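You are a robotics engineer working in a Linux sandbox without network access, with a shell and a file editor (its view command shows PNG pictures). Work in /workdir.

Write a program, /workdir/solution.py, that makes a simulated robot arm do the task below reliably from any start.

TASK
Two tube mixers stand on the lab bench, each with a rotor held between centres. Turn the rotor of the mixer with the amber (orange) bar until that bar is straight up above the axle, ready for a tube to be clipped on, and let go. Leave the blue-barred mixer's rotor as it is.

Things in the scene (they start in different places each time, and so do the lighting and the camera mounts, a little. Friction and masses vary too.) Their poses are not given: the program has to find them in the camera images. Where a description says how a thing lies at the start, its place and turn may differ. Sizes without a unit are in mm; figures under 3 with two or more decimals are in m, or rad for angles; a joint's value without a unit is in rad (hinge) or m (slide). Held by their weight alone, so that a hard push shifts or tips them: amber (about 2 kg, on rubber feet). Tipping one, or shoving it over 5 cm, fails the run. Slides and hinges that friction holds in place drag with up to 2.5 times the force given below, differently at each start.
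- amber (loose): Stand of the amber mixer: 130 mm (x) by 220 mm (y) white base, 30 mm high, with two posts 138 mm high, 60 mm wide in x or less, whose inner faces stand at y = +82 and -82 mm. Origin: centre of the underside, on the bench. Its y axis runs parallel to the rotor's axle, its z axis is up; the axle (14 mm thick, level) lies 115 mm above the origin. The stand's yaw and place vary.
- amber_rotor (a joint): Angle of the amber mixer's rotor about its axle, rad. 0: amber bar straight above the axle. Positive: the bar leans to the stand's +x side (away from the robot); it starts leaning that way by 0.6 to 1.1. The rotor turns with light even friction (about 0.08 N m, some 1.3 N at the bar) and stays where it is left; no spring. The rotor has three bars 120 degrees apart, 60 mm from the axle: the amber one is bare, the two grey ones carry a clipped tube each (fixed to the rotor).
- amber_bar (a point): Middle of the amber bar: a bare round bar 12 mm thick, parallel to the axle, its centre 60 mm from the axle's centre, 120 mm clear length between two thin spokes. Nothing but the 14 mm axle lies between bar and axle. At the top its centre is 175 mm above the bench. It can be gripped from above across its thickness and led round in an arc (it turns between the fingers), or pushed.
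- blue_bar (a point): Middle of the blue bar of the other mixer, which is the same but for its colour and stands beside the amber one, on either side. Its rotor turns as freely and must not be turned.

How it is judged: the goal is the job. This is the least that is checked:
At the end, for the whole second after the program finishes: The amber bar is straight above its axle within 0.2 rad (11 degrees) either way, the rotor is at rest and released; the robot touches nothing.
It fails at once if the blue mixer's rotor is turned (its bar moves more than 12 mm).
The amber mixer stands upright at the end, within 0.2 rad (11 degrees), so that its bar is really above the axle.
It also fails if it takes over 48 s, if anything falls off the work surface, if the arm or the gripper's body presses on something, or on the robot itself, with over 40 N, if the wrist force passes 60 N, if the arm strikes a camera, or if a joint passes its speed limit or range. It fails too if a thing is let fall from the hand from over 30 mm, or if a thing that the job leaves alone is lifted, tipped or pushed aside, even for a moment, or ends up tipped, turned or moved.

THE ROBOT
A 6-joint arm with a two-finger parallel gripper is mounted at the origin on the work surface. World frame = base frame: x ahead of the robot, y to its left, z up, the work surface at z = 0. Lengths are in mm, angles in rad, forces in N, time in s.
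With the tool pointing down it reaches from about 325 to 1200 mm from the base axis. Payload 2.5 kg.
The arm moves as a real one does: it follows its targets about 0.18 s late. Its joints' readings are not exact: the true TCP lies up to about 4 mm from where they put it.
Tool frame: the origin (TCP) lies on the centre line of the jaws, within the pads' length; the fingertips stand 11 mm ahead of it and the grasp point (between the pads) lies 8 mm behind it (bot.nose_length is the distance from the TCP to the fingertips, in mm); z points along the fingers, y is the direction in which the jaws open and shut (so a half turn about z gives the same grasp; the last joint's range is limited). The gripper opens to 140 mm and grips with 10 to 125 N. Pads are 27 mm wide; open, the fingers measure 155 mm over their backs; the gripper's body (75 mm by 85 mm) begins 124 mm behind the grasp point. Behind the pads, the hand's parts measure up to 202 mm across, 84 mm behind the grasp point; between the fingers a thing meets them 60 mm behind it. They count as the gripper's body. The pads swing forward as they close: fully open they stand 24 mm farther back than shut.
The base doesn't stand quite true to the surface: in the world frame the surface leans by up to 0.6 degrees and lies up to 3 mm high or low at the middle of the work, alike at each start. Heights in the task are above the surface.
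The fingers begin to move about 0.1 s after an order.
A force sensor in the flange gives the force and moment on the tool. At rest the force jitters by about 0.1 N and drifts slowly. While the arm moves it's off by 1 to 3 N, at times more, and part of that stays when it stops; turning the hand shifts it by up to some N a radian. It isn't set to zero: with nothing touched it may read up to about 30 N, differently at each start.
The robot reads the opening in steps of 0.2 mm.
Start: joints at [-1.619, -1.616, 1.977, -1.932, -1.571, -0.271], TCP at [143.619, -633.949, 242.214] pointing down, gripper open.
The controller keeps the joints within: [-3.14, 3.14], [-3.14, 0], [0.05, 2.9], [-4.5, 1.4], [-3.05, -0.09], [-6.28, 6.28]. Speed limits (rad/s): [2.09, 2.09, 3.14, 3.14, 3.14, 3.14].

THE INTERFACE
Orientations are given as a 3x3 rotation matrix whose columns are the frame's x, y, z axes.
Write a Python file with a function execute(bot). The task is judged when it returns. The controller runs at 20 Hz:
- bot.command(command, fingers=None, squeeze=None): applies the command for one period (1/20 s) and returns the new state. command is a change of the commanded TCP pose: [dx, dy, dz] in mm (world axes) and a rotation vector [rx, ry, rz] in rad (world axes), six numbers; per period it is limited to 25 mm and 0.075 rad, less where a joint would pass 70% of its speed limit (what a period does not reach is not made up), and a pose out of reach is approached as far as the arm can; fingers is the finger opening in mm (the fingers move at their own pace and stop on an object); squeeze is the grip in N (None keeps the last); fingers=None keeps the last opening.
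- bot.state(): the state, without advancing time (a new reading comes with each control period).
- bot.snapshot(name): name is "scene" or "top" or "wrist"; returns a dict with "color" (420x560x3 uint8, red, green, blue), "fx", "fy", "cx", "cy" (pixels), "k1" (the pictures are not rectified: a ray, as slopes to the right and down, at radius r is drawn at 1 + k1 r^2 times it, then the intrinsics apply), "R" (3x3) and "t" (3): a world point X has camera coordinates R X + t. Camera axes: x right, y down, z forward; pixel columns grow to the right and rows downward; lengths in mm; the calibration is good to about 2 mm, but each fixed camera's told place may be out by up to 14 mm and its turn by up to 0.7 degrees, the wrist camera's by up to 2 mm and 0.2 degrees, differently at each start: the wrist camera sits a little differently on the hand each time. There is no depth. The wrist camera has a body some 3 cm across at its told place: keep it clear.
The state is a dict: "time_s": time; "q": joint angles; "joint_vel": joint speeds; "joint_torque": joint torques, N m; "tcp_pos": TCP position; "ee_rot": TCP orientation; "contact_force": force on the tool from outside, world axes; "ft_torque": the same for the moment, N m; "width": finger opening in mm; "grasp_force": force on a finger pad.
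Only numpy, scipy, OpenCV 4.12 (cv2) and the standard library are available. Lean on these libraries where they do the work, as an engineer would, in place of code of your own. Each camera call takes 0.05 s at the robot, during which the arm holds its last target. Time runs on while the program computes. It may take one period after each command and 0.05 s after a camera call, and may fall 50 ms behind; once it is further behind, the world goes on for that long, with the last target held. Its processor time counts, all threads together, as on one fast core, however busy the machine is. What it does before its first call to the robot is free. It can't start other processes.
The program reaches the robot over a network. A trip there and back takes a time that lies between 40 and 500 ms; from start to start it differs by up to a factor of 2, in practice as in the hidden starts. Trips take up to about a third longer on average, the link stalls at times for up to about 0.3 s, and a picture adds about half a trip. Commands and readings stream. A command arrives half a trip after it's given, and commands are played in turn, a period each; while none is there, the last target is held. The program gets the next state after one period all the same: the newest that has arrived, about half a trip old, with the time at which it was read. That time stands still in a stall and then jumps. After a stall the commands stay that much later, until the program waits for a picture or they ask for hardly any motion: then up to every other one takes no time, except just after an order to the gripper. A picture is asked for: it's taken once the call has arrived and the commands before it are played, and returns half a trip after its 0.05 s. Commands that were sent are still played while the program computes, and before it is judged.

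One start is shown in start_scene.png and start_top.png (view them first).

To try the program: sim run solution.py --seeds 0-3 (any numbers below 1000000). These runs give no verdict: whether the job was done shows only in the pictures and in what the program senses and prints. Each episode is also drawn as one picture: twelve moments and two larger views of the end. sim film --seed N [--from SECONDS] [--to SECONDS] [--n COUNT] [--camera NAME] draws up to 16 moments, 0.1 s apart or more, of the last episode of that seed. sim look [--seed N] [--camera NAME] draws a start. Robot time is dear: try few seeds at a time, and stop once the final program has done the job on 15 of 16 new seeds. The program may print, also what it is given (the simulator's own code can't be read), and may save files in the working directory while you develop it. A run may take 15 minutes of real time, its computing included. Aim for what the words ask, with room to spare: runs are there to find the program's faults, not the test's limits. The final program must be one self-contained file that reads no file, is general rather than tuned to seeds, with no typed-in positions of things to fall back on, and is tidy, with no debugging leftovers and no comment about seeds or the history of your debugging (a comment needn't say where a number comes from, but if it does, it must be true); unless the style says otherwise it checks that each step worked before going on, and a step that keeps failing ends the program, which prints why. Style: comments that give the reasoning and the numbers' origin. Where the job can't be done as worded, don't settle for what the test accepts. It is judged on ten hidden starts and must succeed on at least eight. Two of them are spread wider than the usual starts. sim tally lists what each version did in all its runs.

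View /workdir/start_scene.png

View /workdir/start_top.png

```bash
cd /workdir; ls -la; sim --help; sim run --help; sim look --help; sim film --help; nproc
```

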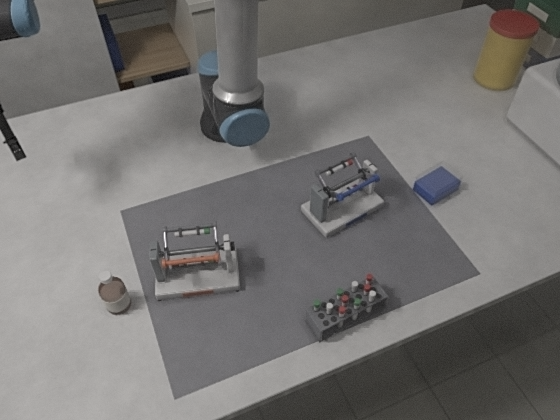

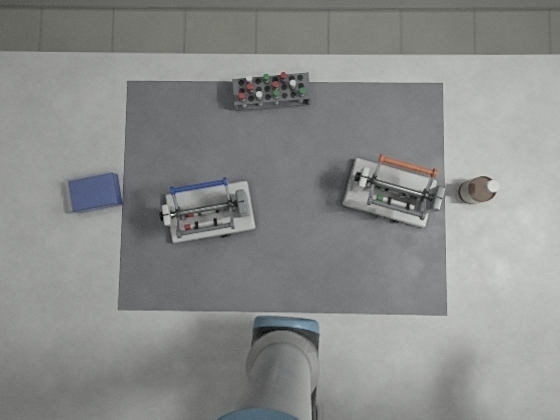

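```text
total 572
drwxr-xr-x  3 agent agent   4096 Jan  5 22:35 .
drwxr-xr-x 23 root  root    4096 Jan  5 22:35 ..
drwxr-xr-x  2 agent agent   4096 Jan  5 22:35 pics
-rw-r--r--  1 agent agent 296420 Jan  1  1970 start_scene.png
-rw-r--r--  1 agent agent 273567 Jan  1  1970 start_top.png
usage: sim [-h] {run,look,film,tally} ...

positional arguments:
  {run,look,film,tally}

options:
  -h, --help            show this help message and exit
usage: sim run [-h] [--seeds SEEDS] [--film] program

positional arguments:
  program

options:
  -h, --help     show this help message and exit
  --seeds SEEDS
  --film
usage: sim look [-h] [--seed SEED] [--camera CAMERA]

options:
  -h, --help       show this help message and exit
  --seed SEED
  --camera CAMERA
usage: sim film [-h] [--seed SEED] [--from START] [--to STOP] [--n N]
                [--camera CAMERA]

options:
  -h, --help       show this help message and exit
  --seed SEED
  --from START
  --to STOP
  --n N
  --camera CAMERA
4
```

```bash
cd /workdir; for s in 1 2 3 4 5 6; do sim look --seed $s --camera top; done; sim look --seed 1 --camera wrist; sim look --seed 2 --camera scene; ls pics; python3 -c "import cv2,scipy;print(cv2.__version__,scipy.__version__)"
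```

```text
picture: /workdir/pics/look_1.png
picture: /workdir/pics/look_2.png
picture: /workdir/pics/look_3.png
picture: /workdir/pics/look_4.png
picture: /workdir/pics/look_5.png
picture: /workdir/pics/look_6.png
picture: /workdir/pics/look_7.png
picture: /workdir/pics/look_8.png
look_1.png
look_2.png
look_3.png
look_4.png
look_5.png
look_6.png
look_7.png
look_8.png
4.12.0 1.16.1
```

```bash
cd /workdir; python3 -c "
import cv2,numpy as np
im=[cv2.imread(f'pics/look_{i}.png') for i in range(1,9)]
print([i.shape for i in im])
im=[cv2.resize(i,(560,420)) for i in im]+[np.zeros((420,560,3),np.uint8)]
cv2.imwrite('m.png',np.vstack([np.hstack(im[i:i+3]) for i in (0,3,6)]))"
```

View /workdir/m.png

```text
[(420, 560, 3), (420, 560, 3), (420, 560, 3), (420, 560, 3), (420, 560, 3), (420, 560, 3), (420, 560, 3), (420, 560, 3)]
```

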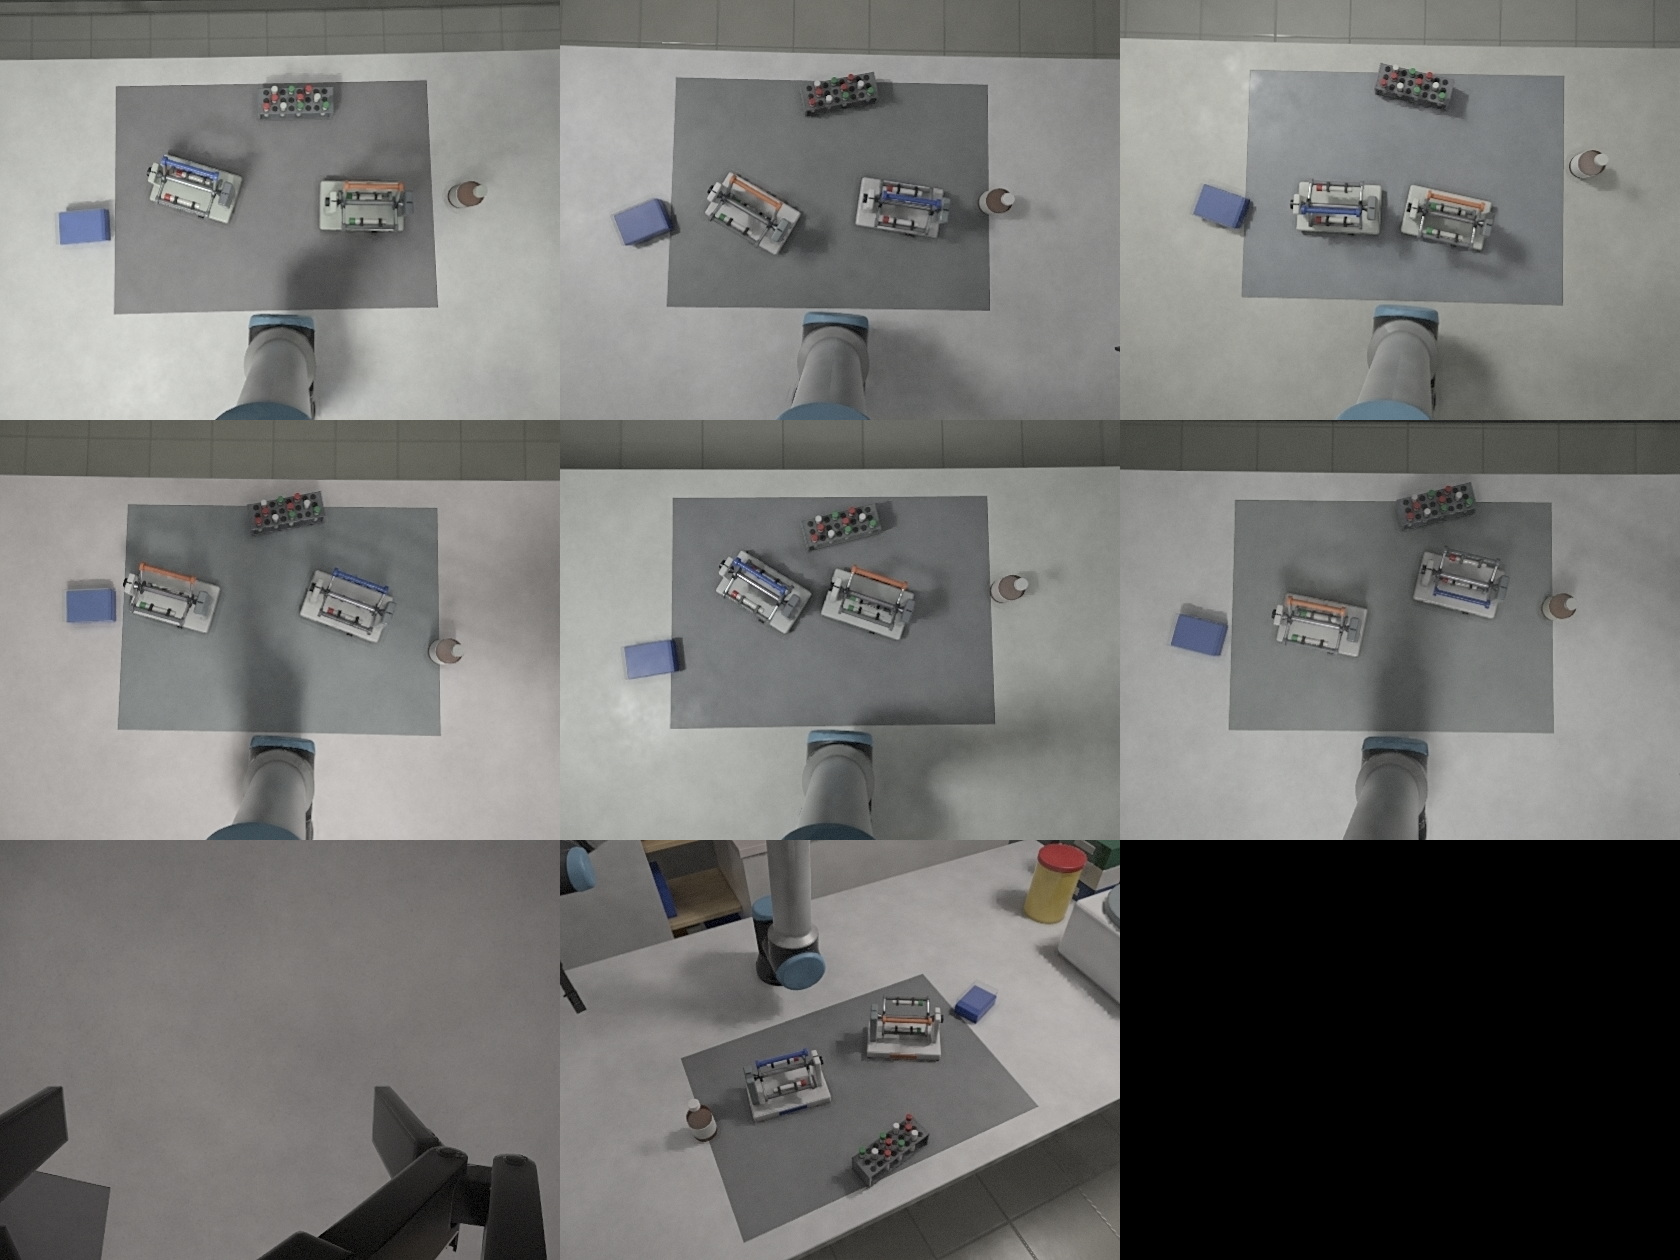

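```bash
cd /workdir; mkdir -p data; cat > probe0.py <<'E'
import numpy as np, pickle
def execute(bot):
    np.set_printoptions(precision=3,suppress=True)
    s=bot.state(); print(s, bot.nose_length)
    for n in ("top","scene","wrist"):
        p=bot.snapshot(n); R=np.array(p['R']);t=np.array(p['t'])
        print(n,{k:v for k,v in p.items() if k!='color'},'centre',-R.T@t, bot.state()['time_s'])
    E=np.array(s['ee_rot']); print('cam in tool',E.T@(-R.T@t-s['tcp_pos']),'\n',E.T@R.T)
E
sim run probe0.py --seeds 0
```

```text
seed 0: ran (1.92 s)
  peaks (forces smoothed over 0.04 s; joint_speed as a share of its limit): {'wrist_N': 0.04, 'joint_speed': 0.0}
  printed:
    {'time_s': 0.0, 'q': array([-1.619, -1.616,  1.977, -1.932, -1.571, -0.271]), 'joint_vel': array([ 0.001, -0.   , -0.003, -0.   , -0.002, -0.   ]), 'joint_torque': array([ -0.449, -39.519, -44.788,  -4.283,  -0.024,   0.003]), 'tcp_pos': array([ 143.607, -633.928,  242.195]), 'ee_rot': array([[ 0.221, -0.975, -0.   ],
           [-0.975, -0.221,  0.   ],
           [-0.   , -0.   , -1.   ]]), 'contact_force': array([  6.075,  11.668, -19.544]), 'ft_torque': array([ 0.408, -0.024,  0.114]), 'grasp_force': 0.0, 'width': 139.986} 11.0
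    top {'fx': 474.24526818466245, 'fy': 474.24526818466245, 'cx': 270.83251509935076, 'cy': 202.8202383568322, 'k1': 0.028132138674779254, 'R': array([[-0.013, -1.   , -0.007],
           [-0.997,  0.014, -0.076],
           [ 0.076,  0.006, -0.997]]), 't': array([   9.23 ,  537.96 , 1228.679])} centre [ 443.261   -5.476 1265.95 ] 0.15
    scene {'fx': 501.19014833149816, 'fy': 501.19014833149816, 'cx': 285.3516938472612, 'cy': 208.6459957280117, 'k1': -0.016961401362971612, 'R': array([[ 0.435,  0.9  ,  0.016],
           [ 0.689, -0.321, -0.649],
           [-0.579,  0.293, -0.76 ]]), 't': array([-241.585, -259.25 , 1791.089])} centre [1321.514 -391.086 1197.592] 0.3667
    wrist {'fx': 467.4771378765832, 'fy': 467.4771378765832, 'cx': 273.28260506620774, 'cy': 214.43455150109406, 'k1': -0.10307052454336647, 'R': array([[-0.975, -0.22 ,  0.001],
           [-0.215,  0.955,  0.206],
           [-0.046,  0.201, -0.979]]), 't': array([-23.095, 610.6  , 593.402])} centre [ 136.182 -707.01   455.064] 0.5667
    cam in tool [  69.628   23.391 -212.872] 
     [[-0.001 -0.979 -0.206]
     [ 1.    -0.001  0.   ]
     [-0.001 -0.206  0.979]]
1 run
```

```bash
cd /workdir; cat > probe1.py <<'E'
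import numpy as np, pickle, cv2, time
from scipy.spatial.transform import Rotation as Rot
def rays(p,uv):
    K=np.array([[p['fx'],0,p['cx']],[0,p['fy'],p['cy']],[0,0,1]])
    n=cv2.undistortPoints(np.asarray(uv,float).reshape(-1,1,2),K,np.array([p['k1'],0,0,0])).reshape(-1,2)
    return -p['R'].T@p['t'], np.c_[n,np.ones(len(n))]@p['R']
def coarse(p):
    h=cv2.cvtColor(p['color'],cv2.COLOR_RGB2HSV)
    m=cv2.inRange(h,(5,90,90),(22,255,255))
    n,l=cv2.connectedComponents(m); best=None
    for i in range(1,n):
        v,u=np.nonzero(l==i)
        if len(u)<40: continue
        c,d=rays(p,np.c_[u,v]); X=c+d*((155-c[2])/d[:,2])[:,None]
        w,V=np.linalg.eigh(np.cov(X[:,:2].T)); s=np.sqrt(12*w); print(X.mean(0),s)
        if 100<s[1]<170 and s[0]<25: best=X.mean(0),V[:,1]*np.sign(V[1,1])
    return best
def execute(bot):
    np.set_printoptions(precision=2,suppress=True)
    D={'top':bot.snapshot('top'),'scene':bot.snapshot('scene'),'w':[],'s':[],'log':[]}
    b,a=coarse(D['top']); ay=np.r_[a,0]; az=np.array([0,0,1.]); ax=np.cross(ay,az)
    s=bot.state(); cur=[s['tcp_pos'].copy(),Rot.from_matrix(s['ee_rot'])]
    def move(p,R,T):
        p0,R0=cur; rv=(R*R0.inv()).as_rotvec(); n=int(T*20)
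        for i in range(1,n+1):
            u=(1-np.cos(np.pi*i/n))/2
            q=p0+(p-p0)*u; Q=Rot.from_rotvec(rv*u)*R0
            s=bot.command(np.r_[q-cur[0],(Q*cur[1].inv()).as_rotvec()]); cur[:]=q,Q; D['log'].append((q,s))
        for i in range(16): s=bot.command(np.zeros(6)); D['log'].append((q,s))
        print(s['time_s'],s['tcp_pos']-p,s['q'],s['contact_force'])
    R0=Rot.from_matrix(np.c_[-ay,-ax,-az])
    c=b-45*ax+40*ay; c[2]=260
    move(cur[0]+[0,0,60],cur[1],.6)
    for k,o in enumerate((-70,23,116)):
        move(c+o*ax,R0,3.5 if k==0 else 1); D['w'].append(bot.snapshot('wrist')); D['s'].append(bot.state())
    T=Rot.from_rotvec(ay*.65)
    move(b+T.apply([0,0,90]),T*R0,1.5); D['w'].append(bot.snapshot('wrist')); D['s'].append(bot.state())
    pickle.dump(D,open('data/p_%d_%d.pkl'%(b[0],b[1]),'wb'))
E
sim run probe1.py --seeds 1-3; python3 -c "
import pickle,glob,cv2,numpy as np
r=[np.hstack([w['color'] for w in pickle.load(open(f,'rb'))['w']]) for f in sorted(glob.glob('data/p_*'))]
cv2.imwrite('m.png',np.vstack(r)[:,:,::-1])"
```

View /workdir/m.png

```text
seed 1: ran (14.52 s)
  peaks (forces smoothed over 0.04 s; joint_speed as a share of its limit): {'wrist_N': 0.92, 'joint_speed': 0.21}
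  printed:
    [ 548.64 -222.94  155.  ] [ 11.06 139.42]
    1.8417 [ 0.01 -0.02  0.03] [-1.62 -1.65  1.9  -1.82 -1.57 -0.27] [  1.91 -11.    -5.27]
    6.1417 [ 0.01 -0.03  0.01] [-0.77 -1.97  2.21 -1.81 -1.57  0.85] [  0.22 -11.9   -4.9 ]
    8.2167 [-0.    0.    0.01] [-0.65 -1.79  2.09 -1.87 -1.57  0.97] [  0.66 -11.53  -4.99]
    10.3 [0.01 0.02 0.02] [-0.56 -1.63  1.96 -1.9  -1.57  1.05] [  0.28 -11.65  -5.16]
    12.875 [-0.01  0.02 -0.03] [-0.49 -1.25  1.59 -1.31 -1.83  1.21] [  2.47 -11.07  -6.31]
seed 2: ran (14.16 s)
  peaks (forces smoothed over 0.04 s; joint_speed as a share of its limit): {'wrist_N': 2.19, 'joint_speed': 0.6}
  printed:
    [553.16 185.38 155.  ] [  9.96 140.9 ]
    1.8083 [ 0.03  0.01 -0.02] [-1.62 -1.65  1.9  -1.82 -1.57 -0.27] [ -0.11  -4.72 -17.25]
    6.1 [ 0.01 -0.03 -0.05] [ 0.21 -1.81  2.11 -1.87 -1.57  2.29] [ -1.43  -5.39 -16.48]
    8.1083 [-0.01  0.   -0.03] [ 0.1  -1.72  2.03 -1.89 -1.57  2.19] [ -1.6   -5.01 -17.  ]
    10.1083 [ 0.01 -0.01 -0.  ] [ 0.02 -1.61  1.94 -1.9  -1.57  2.1 ] [ -1.66  -4.86 -16.89]
    12.625 [-0.    0.01 -0.01] [-0.15 -1.35  1.71 -1.32 -1.36  1.86] [ -0.77  -5.08 -17.57]
seed 3: ran (14.06 s)
  peaks (forces smoothed over 0.04 s; joint_speed as a share of its limit): {'wrist_N': 0.93, 'joint_speed': 0.27}
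  printed:
    [ 513.05 -135.95  155.  ] [ 10.08 141.13]
    1.7167 [ 0.04  0.03 -0.05] [-1.62 -1.65  1.9  -1.82 -1.57 -0.27] [ 5.52 -0.27  0.05]
    6.025 [ 0.01  0.02 -0.01] [-0.61 -2.09  2.27 -1.75 -1.57  1.16] [ 5.94 -0.98  0.31]
    8.0083 [-0.01  0.02 -0.03] [-0.53 -1.89  2.16 -1.84 -1.57  1.24] [ 5.59 -0.73  0.09]
    10.025 [-0.    0.   -0.03] [-0.48 -1.71  2.03 -1.89 -1.57  1.29] [ 5.5  -0.71  0.29]
    12.525 [-0.01  0.01 -0.03] [-0.46 -1.33  1.69 -1.3  -1.73  1.36] [ 5.49 -0.36 -0.48]
seed 1 drawn, picture: /workdir/pics/film_4_1.png
seed 2 drawn, picture: /workdir/pics/film_4_2.png
seed 3 drawn, picture: /workdir/pics/film_4_3.png
3 run
```

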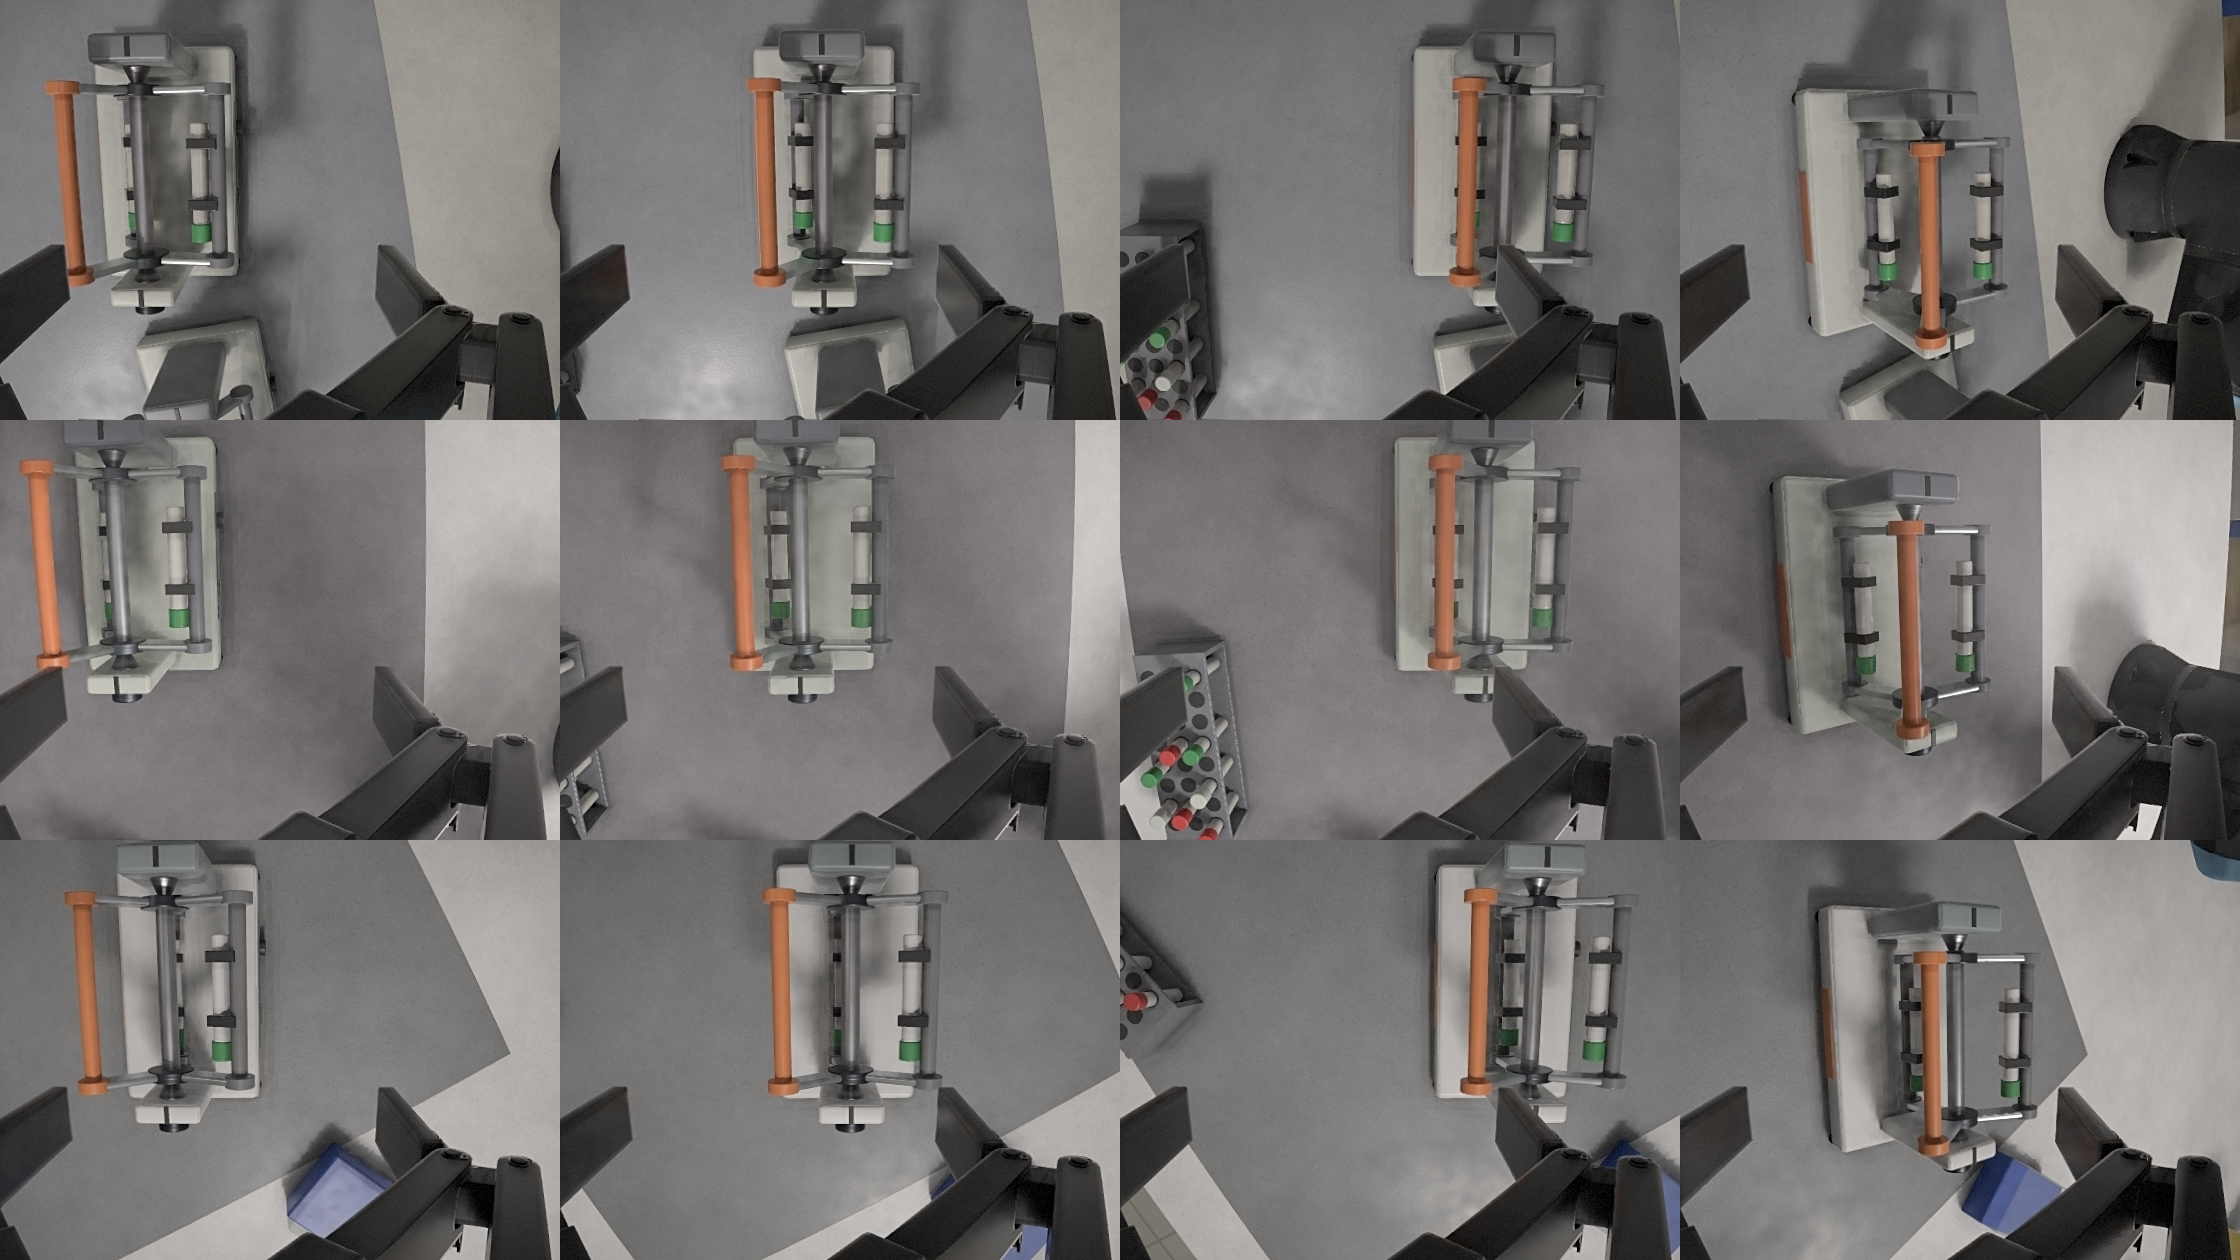

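```bash
cd /workdir; cat > off1.py <<'E'
import pickle,glob,cv2,numpy as np
from probe1 import rays,coarse
from scipy.optimize import least_squares
np.set_printoptions(precision=3,suppress=True)
def proj(p,X):
    c=X@p['R'].T+p['t']; n=c[...,:2]/c[...,2:]; n=n*(1+p['k1']*(n**2).sum(-1,keepdims=True))
    return (n*[p['fx'],p['fy']]+[p['cx'],p['cy']]).astype(np.float32)
out=[];ms=[]
for f in sorted(glob.glob('data/p_*')):
    D=pickle.load(open(f,'rb')); b,a=coarse(D['top']); O=[];mm=[]
    for p,s in zip(D['w'],D['s']):
        h=cv2.cvtColor(p['color'],cv2.COLOR_RGB2HSV); m=cv2.inRange(h,(4,100,50),(22,255,255)); mm.append(m)
        c=max(cv2.findContours(m,0,1)[0],key=cv2.contourArea)[:,0]
        print(np.percentile(h[m>0],[2,50,98],axis=0).T.ravel(), s['ee_rot'].T@(-p['R'].T@p['t']-s['tcp_pos']))
        O.append(rays(p,c))
    def fit(O):
        B=b.copy(); yaw=np.arctan2(-a[0],a[1])
        for it in range(3):
            ay=np.array([-np.sin(yaw),np.cos(yaw),0]); ax=np.cross(ay,[0,0,1]); S=[];ys=[]
            for c,d in O:
                y=(c+d*((B[2]-c[2])/d[:,2])[:,None]-B)@ay; ys.append([(y.max()+y.min())/2,np.ptp(y)]); S.append((c,d[abs(y-ys[-1][0])<50]))
            B=B+ay*np.mean(ys,0)[0]
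            def r(q):
                A=np.array([-np.sin(q[2]),np.cos(q[2]),q[4]]); P=B+q[0]*ax+[0,0,q[1]]; o=[]
                for c,d in S:
                    n=np.cross(d,A); o.append(abs(n@(P-c))/np.linalg.norm(n,axis=1)-q[3])
                return np.concatenate(o)
            R=least_squares(lambda q:r([*q,0,0]),[0,0,yaw]); R=least_squares(r,[*R.x,5.7,0]); q=R.x; B=B+q[0]*ax+[0,0,q[1]]; yaw=q[2]
        print(B,q[2:],R.fun.std(),np.ravel(ys)); return B,ax,ay
    fit(O);fit(O[:2]);fit(O[1:3]);B,ax,ay=fit(O[:3])
    th=np.arange(-1.5,1.6,.01); sc=0
    row=[]
    for p in D['w']:
        gx,gy=np.meshgrid(np.arange(-100,30,1/3),np.arange(-120,120,1/3))
        X=B+gx[...,None]*ax+gy[...,None]*ay; X[...,2]=138
        im=cv2.remap(p['color'],proj(p,X),None,1)
        for y in range(-110,120,10): cv2.putText(im,str(y),(0,(y+120)*3),0,.35,(255,255,0)); im[(y+120)*3,:60]=255
        row.append(im)
    out.append(np.hstack(row)); ms.append(np.hstack(mm))
cv2.imwrite('m.png',np.vstack(out[:2])[:,:,::-1]);cv2.imwrite('m2.png',np.vstack(ms))
E
python3 off1.py
```

View /workdir/m.png

```text
[ 513.052 -135.947  155.   ] [ 10.077 141.135]
[  9.   10.   10.  105.  143.  175.7  74.  154.5 180. ] [  69.596   23.398 -212.866]
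[  9.    10.    11.   107.   145.   176.32  85.   163.   187.  ] [  69.608   23.408 -212.846]
[  9.   10.   11.  104.  145.  174.   81.  158.5 179. ] [  69.609   23.39  -212.873]
[  8.    10.    10.   102.   141.   186.56  75.   162.   187.  ] [  69.593   23.396 -212.863]
[ 515.129 -120.062  166.341] [-0.194  5.355  0.011] 0.3630605213690261 [ -0.271 140.107  -0.268 139.898  -0.439 140.627   1.002 142.998]
[ 514.821 -120.413  167.238] [-0.195  5.224  0.01 ] 0.23223886969428523 [ -0.    139.696   0.001 139.488]
[ 514.933 -120.414  166.501] [-0.194  5.453  0.012] 0.3422441170050267 [  0.088 139.826  -0.081 140.552]
[ 514.948 -120.442  166.853] [-0.194  5.345  0.012] 0.34030804433916045 [  0.056 139.873   0.059 139.666  -0.109 140.391]
[ 548.639 -222.938  155.   ] [ 11.065 139.423]
[  9.  10.  10. 104. 139. 157. 110. 199. 226.] [  69.611   23.394 -212.859]
[  9.     9.    10.   103.   137.   150.22 121.   176.   209.22] [  69.63    23.402 -212.833]
[  9.   9.  10. 102. 130. 139. 112. 163. 188.] [  69.609   23.411 -212.827]
[  8.   9.  10. 103. 130. 161.  70. 121. 172.] [  69.619   23.387 -212.85 ]
[ 562.48  -234.002  166.771] [-0.037  5.211  0.008] 0.3218708955092022 [ -0.16  141.11   -0.701 139.94   -0.398 139.438   1.266 140.565]
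[ 562.192 -234.481  167.734] [-0.037  5.337  0.009] 0.1996638959723303 [  0.268 140.665  -0.273 139.499]
[ 562.274 -234.578  167.309] [-0.037  5.209  0.012] 0.26812835770442517 [ -0.15  139.696   0.154 139.191]
[ 562.281 -234.461  167.504] [-0.037  5.26   0.01 ] 0.2602579337295564 [  0.26  140.775  -0.281 139.607   0.023 139.102]
[553.157 185.376 155.   ] [  9.959 140.895]
[ 10.  11.  11. 104. 145. 169.  97. 164. 192.] [  69.61    23.395 -212.859]
[ 10.  11.  11. 106. 145. 164. 104. 175. 195.] [  69.602   23.419 -212.871]
[ 10.    11.    11.   103.   144.   164.    90.16 172.   194.  ] [  69.616   23.395 -212.839]
[  9.  10.  22. 103. 141. 174.  71. 144. 188.] [  69.629   23.38  -212.836]
[542.421 187.223 155.495] [-0.512  5.428  0.013] 0.3689429255743582 [ -0.386 140.268  -0.905 140.599  -0.588 140.357   1.88  141.541]
[542.561 186.533 154.074] [-0.513  5.403  0.013] 0.20566321558413864 [  0.261 140.899  -0.261 141.227]
[542.049 186.395 157.481] [-0.512  5.515  0.015] 0.28962073034144736 [ -0.158 139.721   0.158 139.479]
[542.051 186.682 155.827] [-0.512  5.481  0.015] 0.3609325970057249 [  0.239 140.119  -0.279 140.455   0.04  140.211]
```

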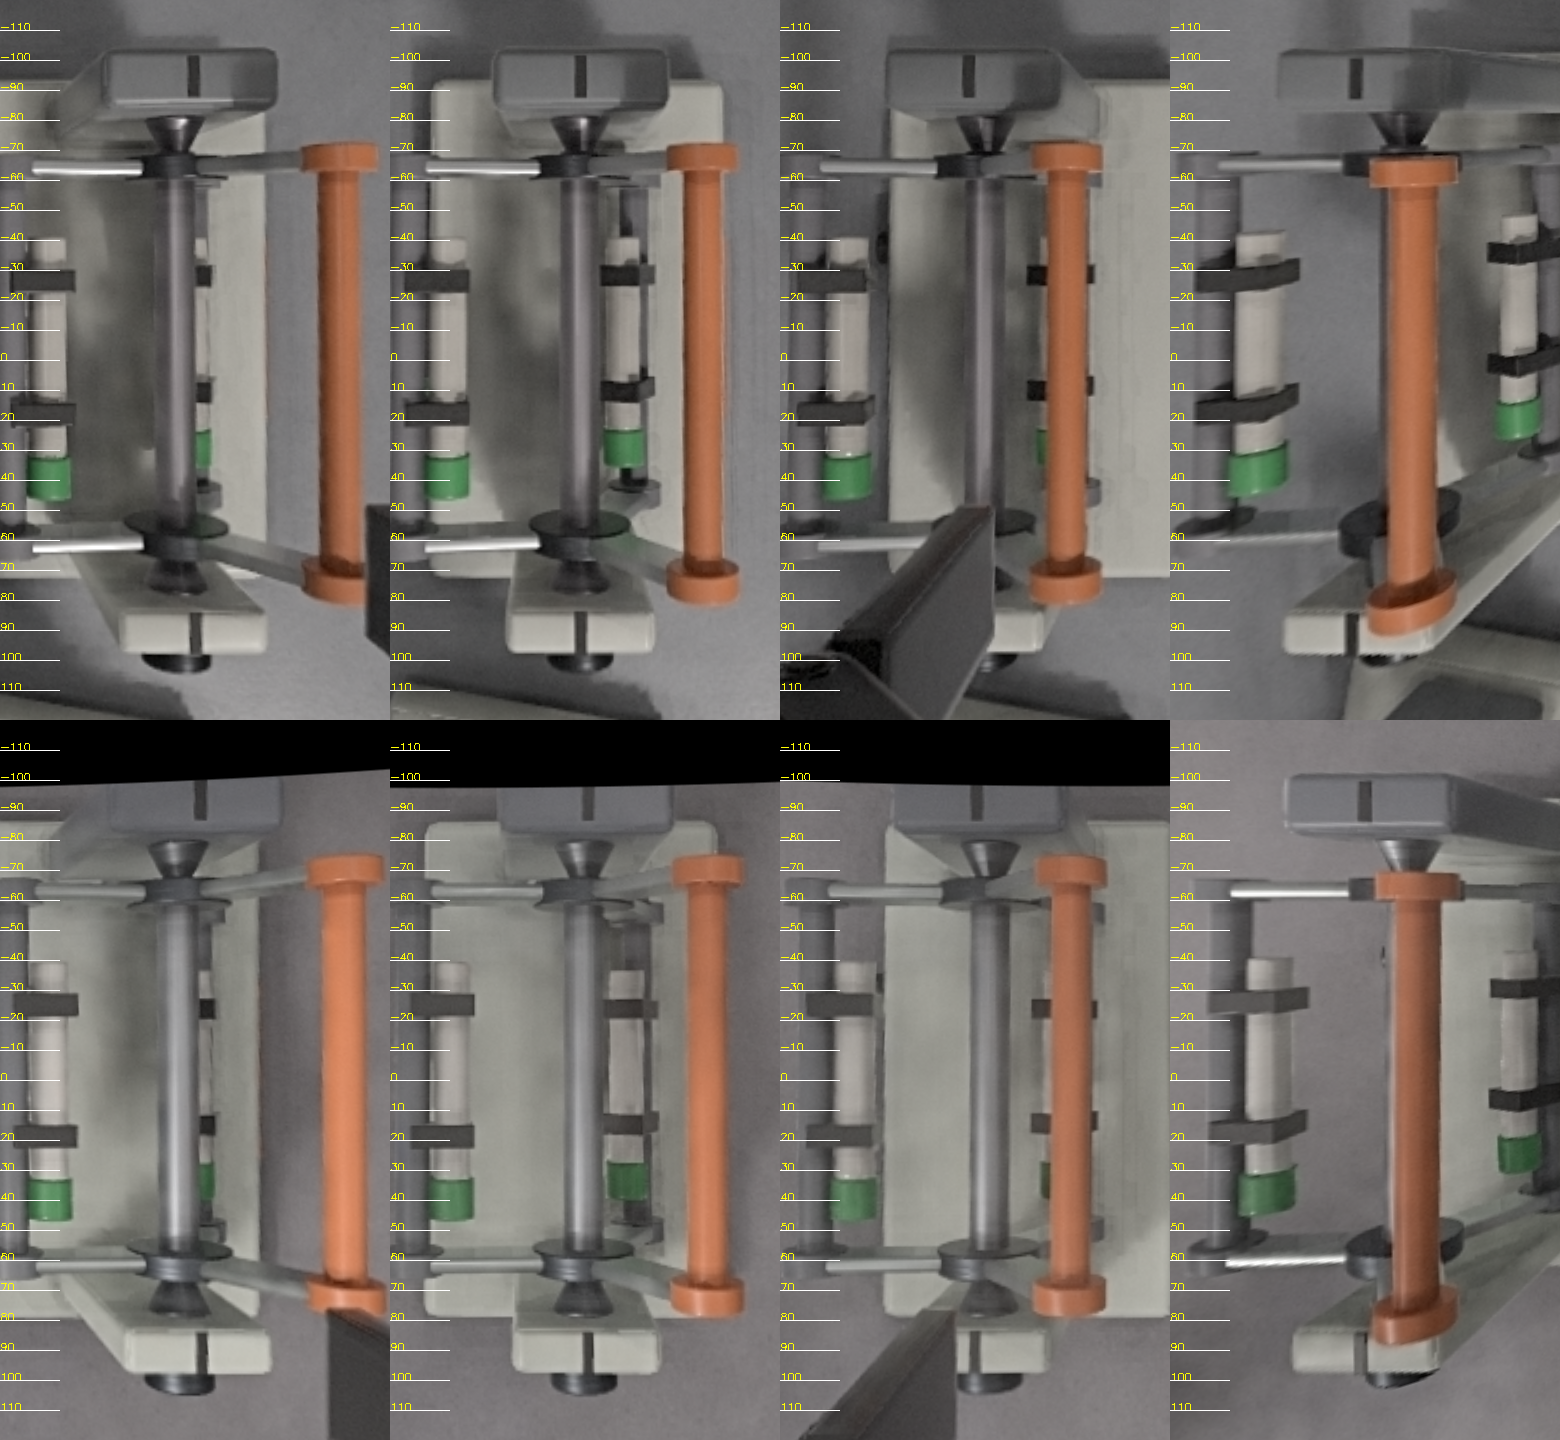

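```bash
cd /workdir; cat > solution.py <<'E'
"""Turn the amber mixer's rotor until its bar stands straight above the axle.

1. A fixed camera finds the amber bar roughly.
2. Two wrist pictures triangulate the bar. The black index marks on top of the
   posts lie straight above the axle, and so give the rotor's angle.
3. The hand comes in leaning along the spoke, grips once to prove that it has
   the bar, loosens its jaws a little and leads the bar round to the top.
4. It lets go, measures the angle again, and corrects it if need be.

Lengths are in mm, angles in rad, forces in N, times in s.
"""
from dataclasses import dataclass

import cv2
import numpy as np
from scipy.optimize import least_squares
from scipy.spatial.transform import Rotation

UP = np.array([0.0, 0.0, 1.0])
PERIOD = 0.05
TIME_LIMIT = 48.0

# The mixer and the robot, from the task's description.
AXLE_HEIGHT = 115.0
POST_HEIGHT = 138.0
SPOKE = 60.0
BAR_THICKNESS = 12.0
MID_START_ANGLE = 0.85      # middle of 0.6 to 1.1: gives the bar's height to 13 mm
GRASP_BEHIND_TCP = 8.0
FULL_OPENING = 140.0
LIGHTEST_GRIP = 10.0
REACH = (345.0, 1200.0)     # 20 mm to spare at the inner end

# The mixer, as measured in pictures.
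AMBER_HSV = (5, 90, 50), (20, 255, 255)   # the bar has hue 8-11, saturation near 140
AMBER_LENGTH = 140.0                      # the bar with its two end collars
MARK_Y = np.linspace(90.0, 96.0, 7)       # either post's mark covers this span of |y|
MARK_FLANK = 5.0                          # the marks are 4 wide: this far aside is bare post

# Viewing. The camera sits 213 behind the TCP, so at this height the fingertips
# clear the rotors by some 80 mm and both posts fit in the picture.
VIEW_HEIGHT = 490.0
VIEW_Y = -35.0              # puts the mixer in the upper picture, clear of the fingers
STEREO_X = (-70.0, 60.0)    # about as wide as the open fingers allow without hiding it

# Handling. The 2 kg stand begins to tip at some 7 N sideways at the bar (20 N x 65 mm
# / 175 mm). A firm grip would turn any error in the arc into such a force; with
# play in the jaws the bar slides along the pad and takes little more than its drag.
PLAY = 3.0
LEAN = 0.75                 # hand's lean / rotor's angle: the pad pushes within 0.3 rad of
                            # the bar's path, too square for friction to jam it
APPROACH_OPENING = 40.0     # 14 to spare on each side of the bar
STANDOFF = 60.0             # fingertips 35 short of the bar
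FORCE_LIMIT = 12.0          # above the drag (3.3 at most) plus the sensor's error in motion
GOOD_ANGLE = 0.07           # about a third of the 0.2 allowed


class StepFailed(Exception):
    """A step's check did not pass; the message says why."""


@dataclass
class Mixer:
    """The middle of the axle, the stand's yaw and the rotor's angle."""
    axle: np.ndarray
    yaw: float
    angle: float

    @classmethod
    def from_bar(cls, bar, yaw, angle):
        return cls(bar - SPOKE * leaning(yaw, angle), yaw, angle)

    def hand_pose(self, angle, standoff=0.0):
        """TCP pose that has the grasp point `standoff` short of a bar at `angle`."""
        back = leaning(self.yaw, LEAN * angle)
        bar = self.axle + SPOKE * leaning(self.yaw, angle)
        return bar + (standoff - GRASP_BEHIND_TCP) * back, hand_rotation(self.yaw, LEAN * angle)


def stand_axes(yaw):
    """The stand's x axis and y axis (along the axle) in the world."""
    c, s = np.cos(yaw), np.sin(yaw)
    return np.array([c, s, 0.0]), np.array([-s, c, 0.0])


def leaning(yaw, angle):
    """Unit vector that leans by `angle` from straight up towards the stand's +x."""
    return np.sin(angle) * stand_axes(yaw)[0] + np.cos(angle) * UP


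def hand_rotation(yaw, lean):
    """Jaws across the bar; of the two such turns, the one nearer the start pose."""
    x, z = -stand_axes(yaw)[1], -leaning(yaw, lean)
    return Rotation.from_matrix(np.column_stack([x, np.cross(z, x), z]))


# ------------------------------------------------------------------ vision

class Picture:
    """A snapshot with its camera model."""

    def __init__(self, shot):
        self.color = shot["color"]
        self.R, self.t = np.asarray(shot["R"], float), np.asarray(shot["t"], float)
        self.K = np.array([[shot["fx"], 0, shot["cx"]], [0, shot["fy"], shot["cy"]], [0, 0, 1]])
        self.distortion = np.array([shot["k1"], 0.0, 0.0, 0.0])
        self.centre = -self.R.T @ self.t

    def rays(self, pixels):
        slopes = cv2.undistortPoints(pixels.astype(float).reshape(-1, 1, 2), self.K, self.distortion)
        return np.column_stack([slopes[:, 0], np.ones(len(slopes))]) @ self.R

    def at_height(self, pixels, z):
        rays = self.rays(pixels)
        return self.centre + rays * (z - self.centre[2]) / rays[:, 2:]

    def brightness(self, points):
        """Grey values at an (n, m, 3) array of world points."""
        pixels = cv2.projectPoints(points.reshape(-1, 3), cv2.Rodrigues(self.R)[0], self.t,
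                                   self.K, self.distortion)[0]
        grey = cv2.cvtColor(self.color, cv2.COLOR_RGB2GRAY).astype(np.float32)
        return cv2.remap(grey, pixels.reshape(*points.shape[:2], 2).astype(np.float32), None,
                         cv2.INTER_LINEAR, borderMode=cv2.BORDER_REPLICATE)


def find_bar(picture, angle):
    """The amber patch most like the bar, taken to be at the height that `angle` gives.

    Shape tells it from the stand's label, the bottle and the tube caps.
    Returns the bar's middle, the stand's yaw and the patch's outline in pixels.
    """
    height = AXLE_HEIGHT + SPOKE * np.cos(angle)
    mask = cv2.inRange(cv2.cvtColor(picture.color, cv2.COLOR_RGB2HSV), *AMBER_HSV)
    mask = cv2.morphologyEx(mask, cv2.MORPH_CLOSE, np.ones((3, 3), np.uint8))
    best, least_misfit = None, 0.25 * AMBER_LENGTH
    for contour in cv2.findContours(mask, cv2.RETR_EXTERNAL, cv2.CHAIN_APPROX_NONE)[0]:
        if len(contour) < 40:
            continue
        points = picture.at_height(contour[:, 0], height)
        direction = np.linalg.eigh(np.cov(points[:, :2].T))[1][:, 1]
        # The stand's +x points away from the robot, so its +y points to the left.
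        direction *= np.copysign(1.0, direction[1])
        yaw = np.arctan2(-direction[0], direction[1])
        axes = np.array([*stand_axes(yaw), UP])
        local = points @ axes.T
        middle = (local.min(axis=0) + local.max(axis=0)) / 2 @ axes
        width, length, _ = np.ptp(local, axis=0)
        misfit = abs(length - AMBER_LENGTH)
        in_reach = middle[0] > 0 and REACH[0] < np.hypot(*middle[:2]) < REACH[1]
        if misfit < least_misfit and width < length / 3 and in_reach:
            best, least_misfit = (middle, yaw, contour[:, 0]), misfit
    if best is None:
        raise StepFailed("no amber bar in the picture")
    return best


def triangulate_bar(pictures, expected_angle):
    """Middle and yaw of the level cylinder that the rays of the bar's outlines graze."""
    middles, yaws, outlines = zip(*(find_bar(p, expected_angle) for p in pictures))
    middle, yaw = np.mean(middles, axis=0), np.mean(yaws)
    across, along = stand_axes(yaw)
    origins, rays = [], []
    for picture, outline in zip(pictures, outlines):
        # Only the middle 100 mm: the collars are thicker than the bar.
        bare = np.abs((picture.at_height(outline, middle[2]) - middle) @ along) < 50.0
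        rays.append(picture.rays(outline)[bare])
        origins.append(np.tile(picture.centre, (bare.sum(), 1)))
    origins, rays = np.vstack(origins), np.vstack(rays)

    def misses(guess):
        dx, dz, trial_yaw, radius = guess
        normals = np.cross(rays, stand_axes(trial_yaw)[1])
        offsets = np.sum(normals * (middle + dx * across + dz * UP - origins), axis=1)
        return np.abs(offsets) / np.linalg.norm(normals, axis=1) - radius

    # A bare line first, as that fit has no false minimum with the bar beside its outline.
    # Then the radius is left free, since the colour threshold trims the outline a little.
    line = least_squares(lambda guess: misses([*guess, 0.0]), [0.0, 0.0, yaw])
    fit = least_squares(misses, [*line.x, BAR_THICKNESS / 2], loss="cauchy", f_scale=0.7)
    dx, dz, yaw, radius = fit.x
    if not (abs(radius - BAR_THICKNESS / 2) < 2.0 and np.median(np.abs(fit.fun)) < 1.0):
        raise StepFailed("the wrist pictures do not agree on a 12 mm bar")
    return middle + dx * across + dz * UP, yaw


def measure_mixer(pictures, expected_angle):
    """Triangulate the bar, then find the angle that puts the index marks on dark stripes.

    The angle comes from the marks' place relative to the bar in the same pictures,
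    so errors in the arm's readings and the bench's height largely cancel.
    """
    bar, yaw = triangulate_bar(pictures, expected_angle)
    across, along = stand_axes(yaw)
    angles = np.arange(-1.5, 1.5, 0.005)
    post_tops = bar - SPOKE * leaning(yaw, angles[:, None]) + (POST_HEIGHT - AXLE_HEIGHT) * UP
    contrasts = []
    for picture in pictures:
        for side in (-1, 1):
            marks = post_tops[:, None] + side * MARK_Y[:, None] * along
            left, *stripe, right = (picture.brightness(marks + dx * across).mean(axis=1) + 1.0
                                    for dx in (-MARK_FLANK, -1.5, 0.0, 1.5, MARK_FLANK))
            contrasts.append(np.maximum(1 - np.mean(stripe, axis=0) / np.minimum(left, right), 0))
    contrast = np.mean(contrasts, axis=0)
    if contrast.max() < 0.15:
        raise StepFailed("the index marks on the posts cannot be made out")
    mixer = Mixer.from_bar(bar, yaw, angles[contrast.argmax()])
    # An independent check; the errors of bench, arm and camera add up to about 12 mm.
    if abs(mixer.axle[2] - AXLE_HEIGHT) > 15.0:
        raise StepFailed(f"the axle is measured at a wrong height ({mixer.axle[2]:.0f} mm)")
    return mixer


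# ------------------------------------------------------------------ motion

class Arm:
    """Streams smooth paths. Readings come late, so it keeps the commanded pose itself."""

    def __init__(self, bot):
        self.bot = bot
        self.state = bot.state()
        self.pos, self.rot = self.measured_pose()
        self.camera_in_tool = self.rot.inv().apply(self.picture("wrist").centre - self.pos)

    def picture(self, name):
        return Picture(self.bot.snapshot(name))

    def time(self):
        return self.bot.state()["time_s"]

    def measured_pose(self):
        return np.array(self.state["tcp_pos"]), Rotation.from_matrix(self.state["ee_rot"])

    def step(self, pos, rot, fingers=None):
        change = np.concatenate([pos - self.pos, (rot * self.rot.inv()).as_rotvec()])
        self.state = self.bot.command(change, fingers=fingers, squeeze=LIGHTEST_GRIP)
        self.pos, self.rot = pos, rot

    def hold(self, fingers=None):
        self.step(self.pos, self.rot, fingers)

    def wait_for(self, condition):
        """Hold until `condition()`, for 2 s at most: more than a slow trip, a stall and the lag."""
        for _ in range(round(2.0 / PERIOD)):
            self.hold()
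            if condition():
                return True
        return False

    def settle(self):
        """Wait until the arm rests at the commanded pose."""
        def arrived():
            pos, rot = self.measured_pose()
            return (np.linalg.norm(pos - self.pos) < 0.5
                    and (rot * self.rot.inv()).magnitude() < 0.005
                    and np.abs(self.state["joint_vel"]).max() < 0.01)

        if not self.wait_for(arrived):
            # The controller does not make up for what it dropped: go on from where it is.
            self.pos, self.rot = self.measured_pose()
            raise StepFailed("the arm did not reach its target")

    def follow(self, path, duration, guarded=False):
        """Ease along path(0..1) -> pose. A guarded move starts at rest and stops on a force."""
        rest_force = np.array(self.state["contact_force"])
        for phase in np.linspace(0, np.pi, int(np.ceil(duration / PERIOD)) + 1)[1:]:
            self.step(*path((1 - np.cos(phase)) / 2))
            force = np.linalg.norm(self.state["contact_force"] - rest_force)
            if guarded and force > FORCE_LIMIT:
                raise StepFailed(f"the hand met a force of {force:.0f} N")

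    def move(self, pos, rot, speed=170.0, guarded=False):
        """Move in a straight line at a mean `speed`, turning at 0.7 rad/s at most on average."""
        start, start_rot = self.pos, self.rot
        turn = (rot * start_rot.inv()).as_rotvec()
        duration = max(np.linalg.norm(pos - start) / speed, np.linalg.norm(turn) / 0.7, 0.4)
        self.follow(lambda u: (start + u * (pos - start), Rotation.from_rotvec(u * turn) * start_rot),
                    duration, guarded)

    def swing(self, pos, rot):
        """Move round the base axis, where a straight line might cut inside the arm's reach.

        Easing peaks at 1.57 times the mean rate, so 0.7 rad/s stays below the
        controller's caps of 1.46 rad/s (base joint) and 1.5 rad/s (hand).
        """
        start, end = (np.array([np.hypot(p[0], p[1]), np.arctan2(p[1], p[0]), p[2]])
                      for p in (self.pos, pos))
        start_rot = self.rot
        turn = (rot * start_rot.inv()).as_rotvec()

        def path(u):
            radius, bearing, z = start + u * (end - start)
            return (np.array([radius * np.cos(bearing), radius * np.sin(bearing), z]),
                    Rotation.from_rotvec(u * turn) * start_rot)

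        self.follow(path, max(*np.abs(end - start) / [170.0, 0.7, 170.0],
                              np.linalg.norm(turn) / 0.7, 0.5))

    def set_opening(self, width):
        self.hold(fingers=width)
        if not self.wait_for(lambda: abs(self.state["width"] - width) < 1.0):
            raise StepFailed(f"the fingers stand at {self.state['width']:.1f} mm, not {width:.1f}")


# ------------------------------------------------------------------ the job

def wrist_view(arm, mixer, x):
    """A picture from above the mixer, with the camera at the stand's `x`."""
    across, along = stand_axes(mixer.yaw)
    rot = hand_rotation(mixer.yaw, 0.0)
    camera = np.append(mixer.axle[:2], VIEW_HEIGHT) + x * across + VIEW_Y * along
    pos = camera - rot.apply(arm.camera_in_tool)
    pos[:2] *= max(1.0, REACH[0] / np.hypot(*pos[:2]))
    if arm.pos[2] < pos[2] - 5.0:   # rise first, to cross the mixers at full height
        arm.move(np.append(arm.pos[:2], pos[2]), arm.rot)
    arm.hold(fingers=FULL_OPENING)  # half-shut fingers would hide a post
    arm.swing(pos, rot)
    arm.set_opening(FULL_OPENING)
    arm.settle()
    return arm.picture("wrist")


def locate_roughly(arm):
    """Find the bar with a fixed camera (good to some 30 mm), then with one wrist picture."""
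    def sight(picture):
        bar, yaw, _ = find_bar(picture, MID_START_ANGLE)
        return Mixer.from_bar(bar, yaw, MID_START_ANGLE)

    try:
        mixer = sight(arm.picture("top"))
    except StepFailed:
        mixer = sight(arm.picture("scene"))
    return sight(wrist_view(arm, mixer, 0.0))


def survey(arm, mixer):
    """Measure the mixer from two sides; if that fails (glare, say), from two nearer places."""
    def measure(spread):
        return measure_mixer([wrist_view(arm, mixer, spread * x) for x in STEREO_X], mixer.angle)

    try:
        return measure(1.0)
    except StepFailed as failure:
        print(f"Looking again: {failure}.")
        return measure(0.6)


def take_bar(arm):
    """Close on the bar, check its thickness and loosen the jaws. Returns the width gripped."""
    # At 40 mm/s, so that the pad that touches first nudges the rotor and does not knock it.
    for width in np.arange(APPROACH_OPENING, -1.0, -40.0 * PERIOD):
        arm.hold(fingers=width)
    if not arm.wait_for(lambda: arm.state["grasp_force"] > LIGHTEST_GRIP / 2
                        and abs(arm.state["width"] - BAR_THICKNESS) < 2.5):
        raise StepFailed(f"no 12 mm bar in the jaws (they stand at {arm.state['width']:.1f} mm)")
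    gripped = arm.state["width"]
    arm.set_opening(gripped + PLAY)
    return gripped


def turn_rotor(arm, mixer, target):
    """Lead the bar round to `target`. Lets go and backs off, whether that works or not."""
    arm.hold(fingers=APPROACH_OPENING)
    arm.move(*mixer.hand_pose(mixer.angle, STANDOFF))
    arm.set_opening(APPROACH_OPENING)
    arm.settle()
    try:
        arm.move(*mixer.hand_pose(mixer.angle), speed=45.0, guarded=True)
        arm.settle()
        take_bar(arm)
        # The bar trails the jaws' centre by half the play, so the hand goes that much farther.
        sweep = target - mixer.angle
        sweep += np.copysign(PLAY / 2 / SPOKE, sweep)
        # About 0.3 rad/s is 18 mm/s at the bar: slow, so that the rotor does not coast on.
        arm.follow(lambda u: mixer.hand_pose(mixer.angle + u * sweep),
                   0.5 + abs(sweep) / 0.3, guarded=True)
        arm.settle()
    finally:
        arm.set_opening(APPROACH_OPENING)
        arm.move(arm.pos - STANDOFF * arm.rot.apply(UP), arm.rot, speed=80.0)


def execute(bot):
    arm = Arm(bot)
    mixer = None
    target = 0.0
    turned = False
    turn_time = 12.0    # allowance for a turn, until one has been timed
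    for _ in range(4):
        began = arm.time()
        try:
            mixer = mixer or locate_roughly(arm)
            began = arm.time()
            mixer = survey(arm, mixer)
            survey_time = arm.time() - began
            print(f"{arm.time():.1f} s: rotor at {mixer.angle:+.3f} rad, "
                  f"axle at {mixer.axle.round(1)}, stand's yaw {mixer.yaw:+.3f}.")
            if abs(mixer.angle) <= GOOD_ANGLE:
                print("Done: the amber bar is above its axle and released.")
                return
            if arm.time() + turn_time + survey_time > TIME_LIMIT - 2.0:
                print("Stopped: the bar is not yet straight up, and another turn would take too long.")
                return
            # A small miss after a full turn is the camera's offset on the hand; it would recur.
            if turned and abs(mixer.angle) < 0.2:
                target -= mixer.angle
            began, turned = arm.time(), False
            turn_rotor(arm, mixer, target)
            turn_time, turned, mixer.angle = arm.time() - began, True, 0.0
        except StepFailed as failure:
            print(f"{arm.time():.1f} s: {failure}.")
            if arm.time() + turn_time > TIME_LIMIT - 2.0:
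                break
    print("Stopped: the bar could not be confirmed straight up, for the reasons above.")
E
cat > off2.py <<'E'
import pickle,glob,time,numpy as np
from solution import *
for f in sorted(glob.glob('data/p_*')):
    D=pickle.load(open(f,'rb')); print([find_bar(Picture(D[k]),.85)[:2] for k in('top','scene')])
    P=[Picture(w) for w in D['w']]
    for ij in((0,1),(1,2),(0,2)):
        for e in (.85,0,1.4):
            t=time.process_time(); print(ij,e,measure_mixer([P[i] for i in ij],e),round(time.process_time()-t,2))
E
python3 off2.py
cat > mkdev.sh <<'E'
cat solution.py - > dev.py <<'F'

_exec=execute
def execute(bot):
    import pickle
    L={'s':[],'p':[]}
    class B:
        def state(s): return bot.state()
        def command(s,c,fingers=None,squeeze=None):
            r=bot.command(c,fingers=fingers,squeeze=squeeze); L['s'].append((c,fingers,r)); return r
        def snapshot(s,n):
            r=bot.snapshot(n); L['p'].append((n,r)); return r
    try: _exec(B())
    finally:
        n='data/r_%d.pkl'%(L['p'][0][1]['fx']*1000); print(n); pickle.dump(L,open(n,'wb'))
F
E
```

```text
[(array([ 512.39121511, -134.35966345,  154.59898875]), np.float64(-0.19695945137936696)), (array([ 510.6861062 , -121.53983665,  154.59898875]), np.float64(-0.19600378533057122))]
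(0, 1) 0.85 Mixer(axle=array([ 479.57995374, -111.49534615,  119.56562002]), yaw=np.float64(-0.19709270853321223), angle=np.float64(0.6499999999999542)) 0.07
(0, 1) 0 Mixer(axle=array([ 478.97358002, -114.43177199,  119.58618581]), yaw=np.float64(-0.19709177268708603), angle=np.float64(0.6499999999999542)) 0.07
(0, 1) 1.4 Mixer(axle=array([ 482.10235323, -107.60680696,  118.29043855]), yaw=np.float64(-0.19669495544151952), angle=np.float64(0.6149999999999549)) 0.06
(1, 2) 0.85 Mixer(axle=array([ 479.43424966, -111.61341718,  118.86947468]), yaw=np.float64(-0.19344444164608068), angle=np.float64(0.6549999999999541)) 0.06
(1, 2) 0 Mixer(axle=array([ 478.83690052, -114.55443924,  118.91422382]), yaw=np.float64(-0.19382792307292582), angle=np.float64(0.6549999999999541)) 0.06
Traceback (most recent call last):
  File "/workdir/off2.py", line 8, in <module>
    t=time.process_time(); print(ij,e,measure_mixer([P[i] for i in ij],e),round(time.process_time()-t,2))
                                      ~~~~~~~~~~~~~^^^^^^^^^^^^^^^^^^^^^^
  File "/workdir/solution.py", line 205, in measure_mixer
    raise StepFailed("the index marks on the posts cannot be made out")
solution.StepFailed: the index marks on the posts cannot be made out
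```

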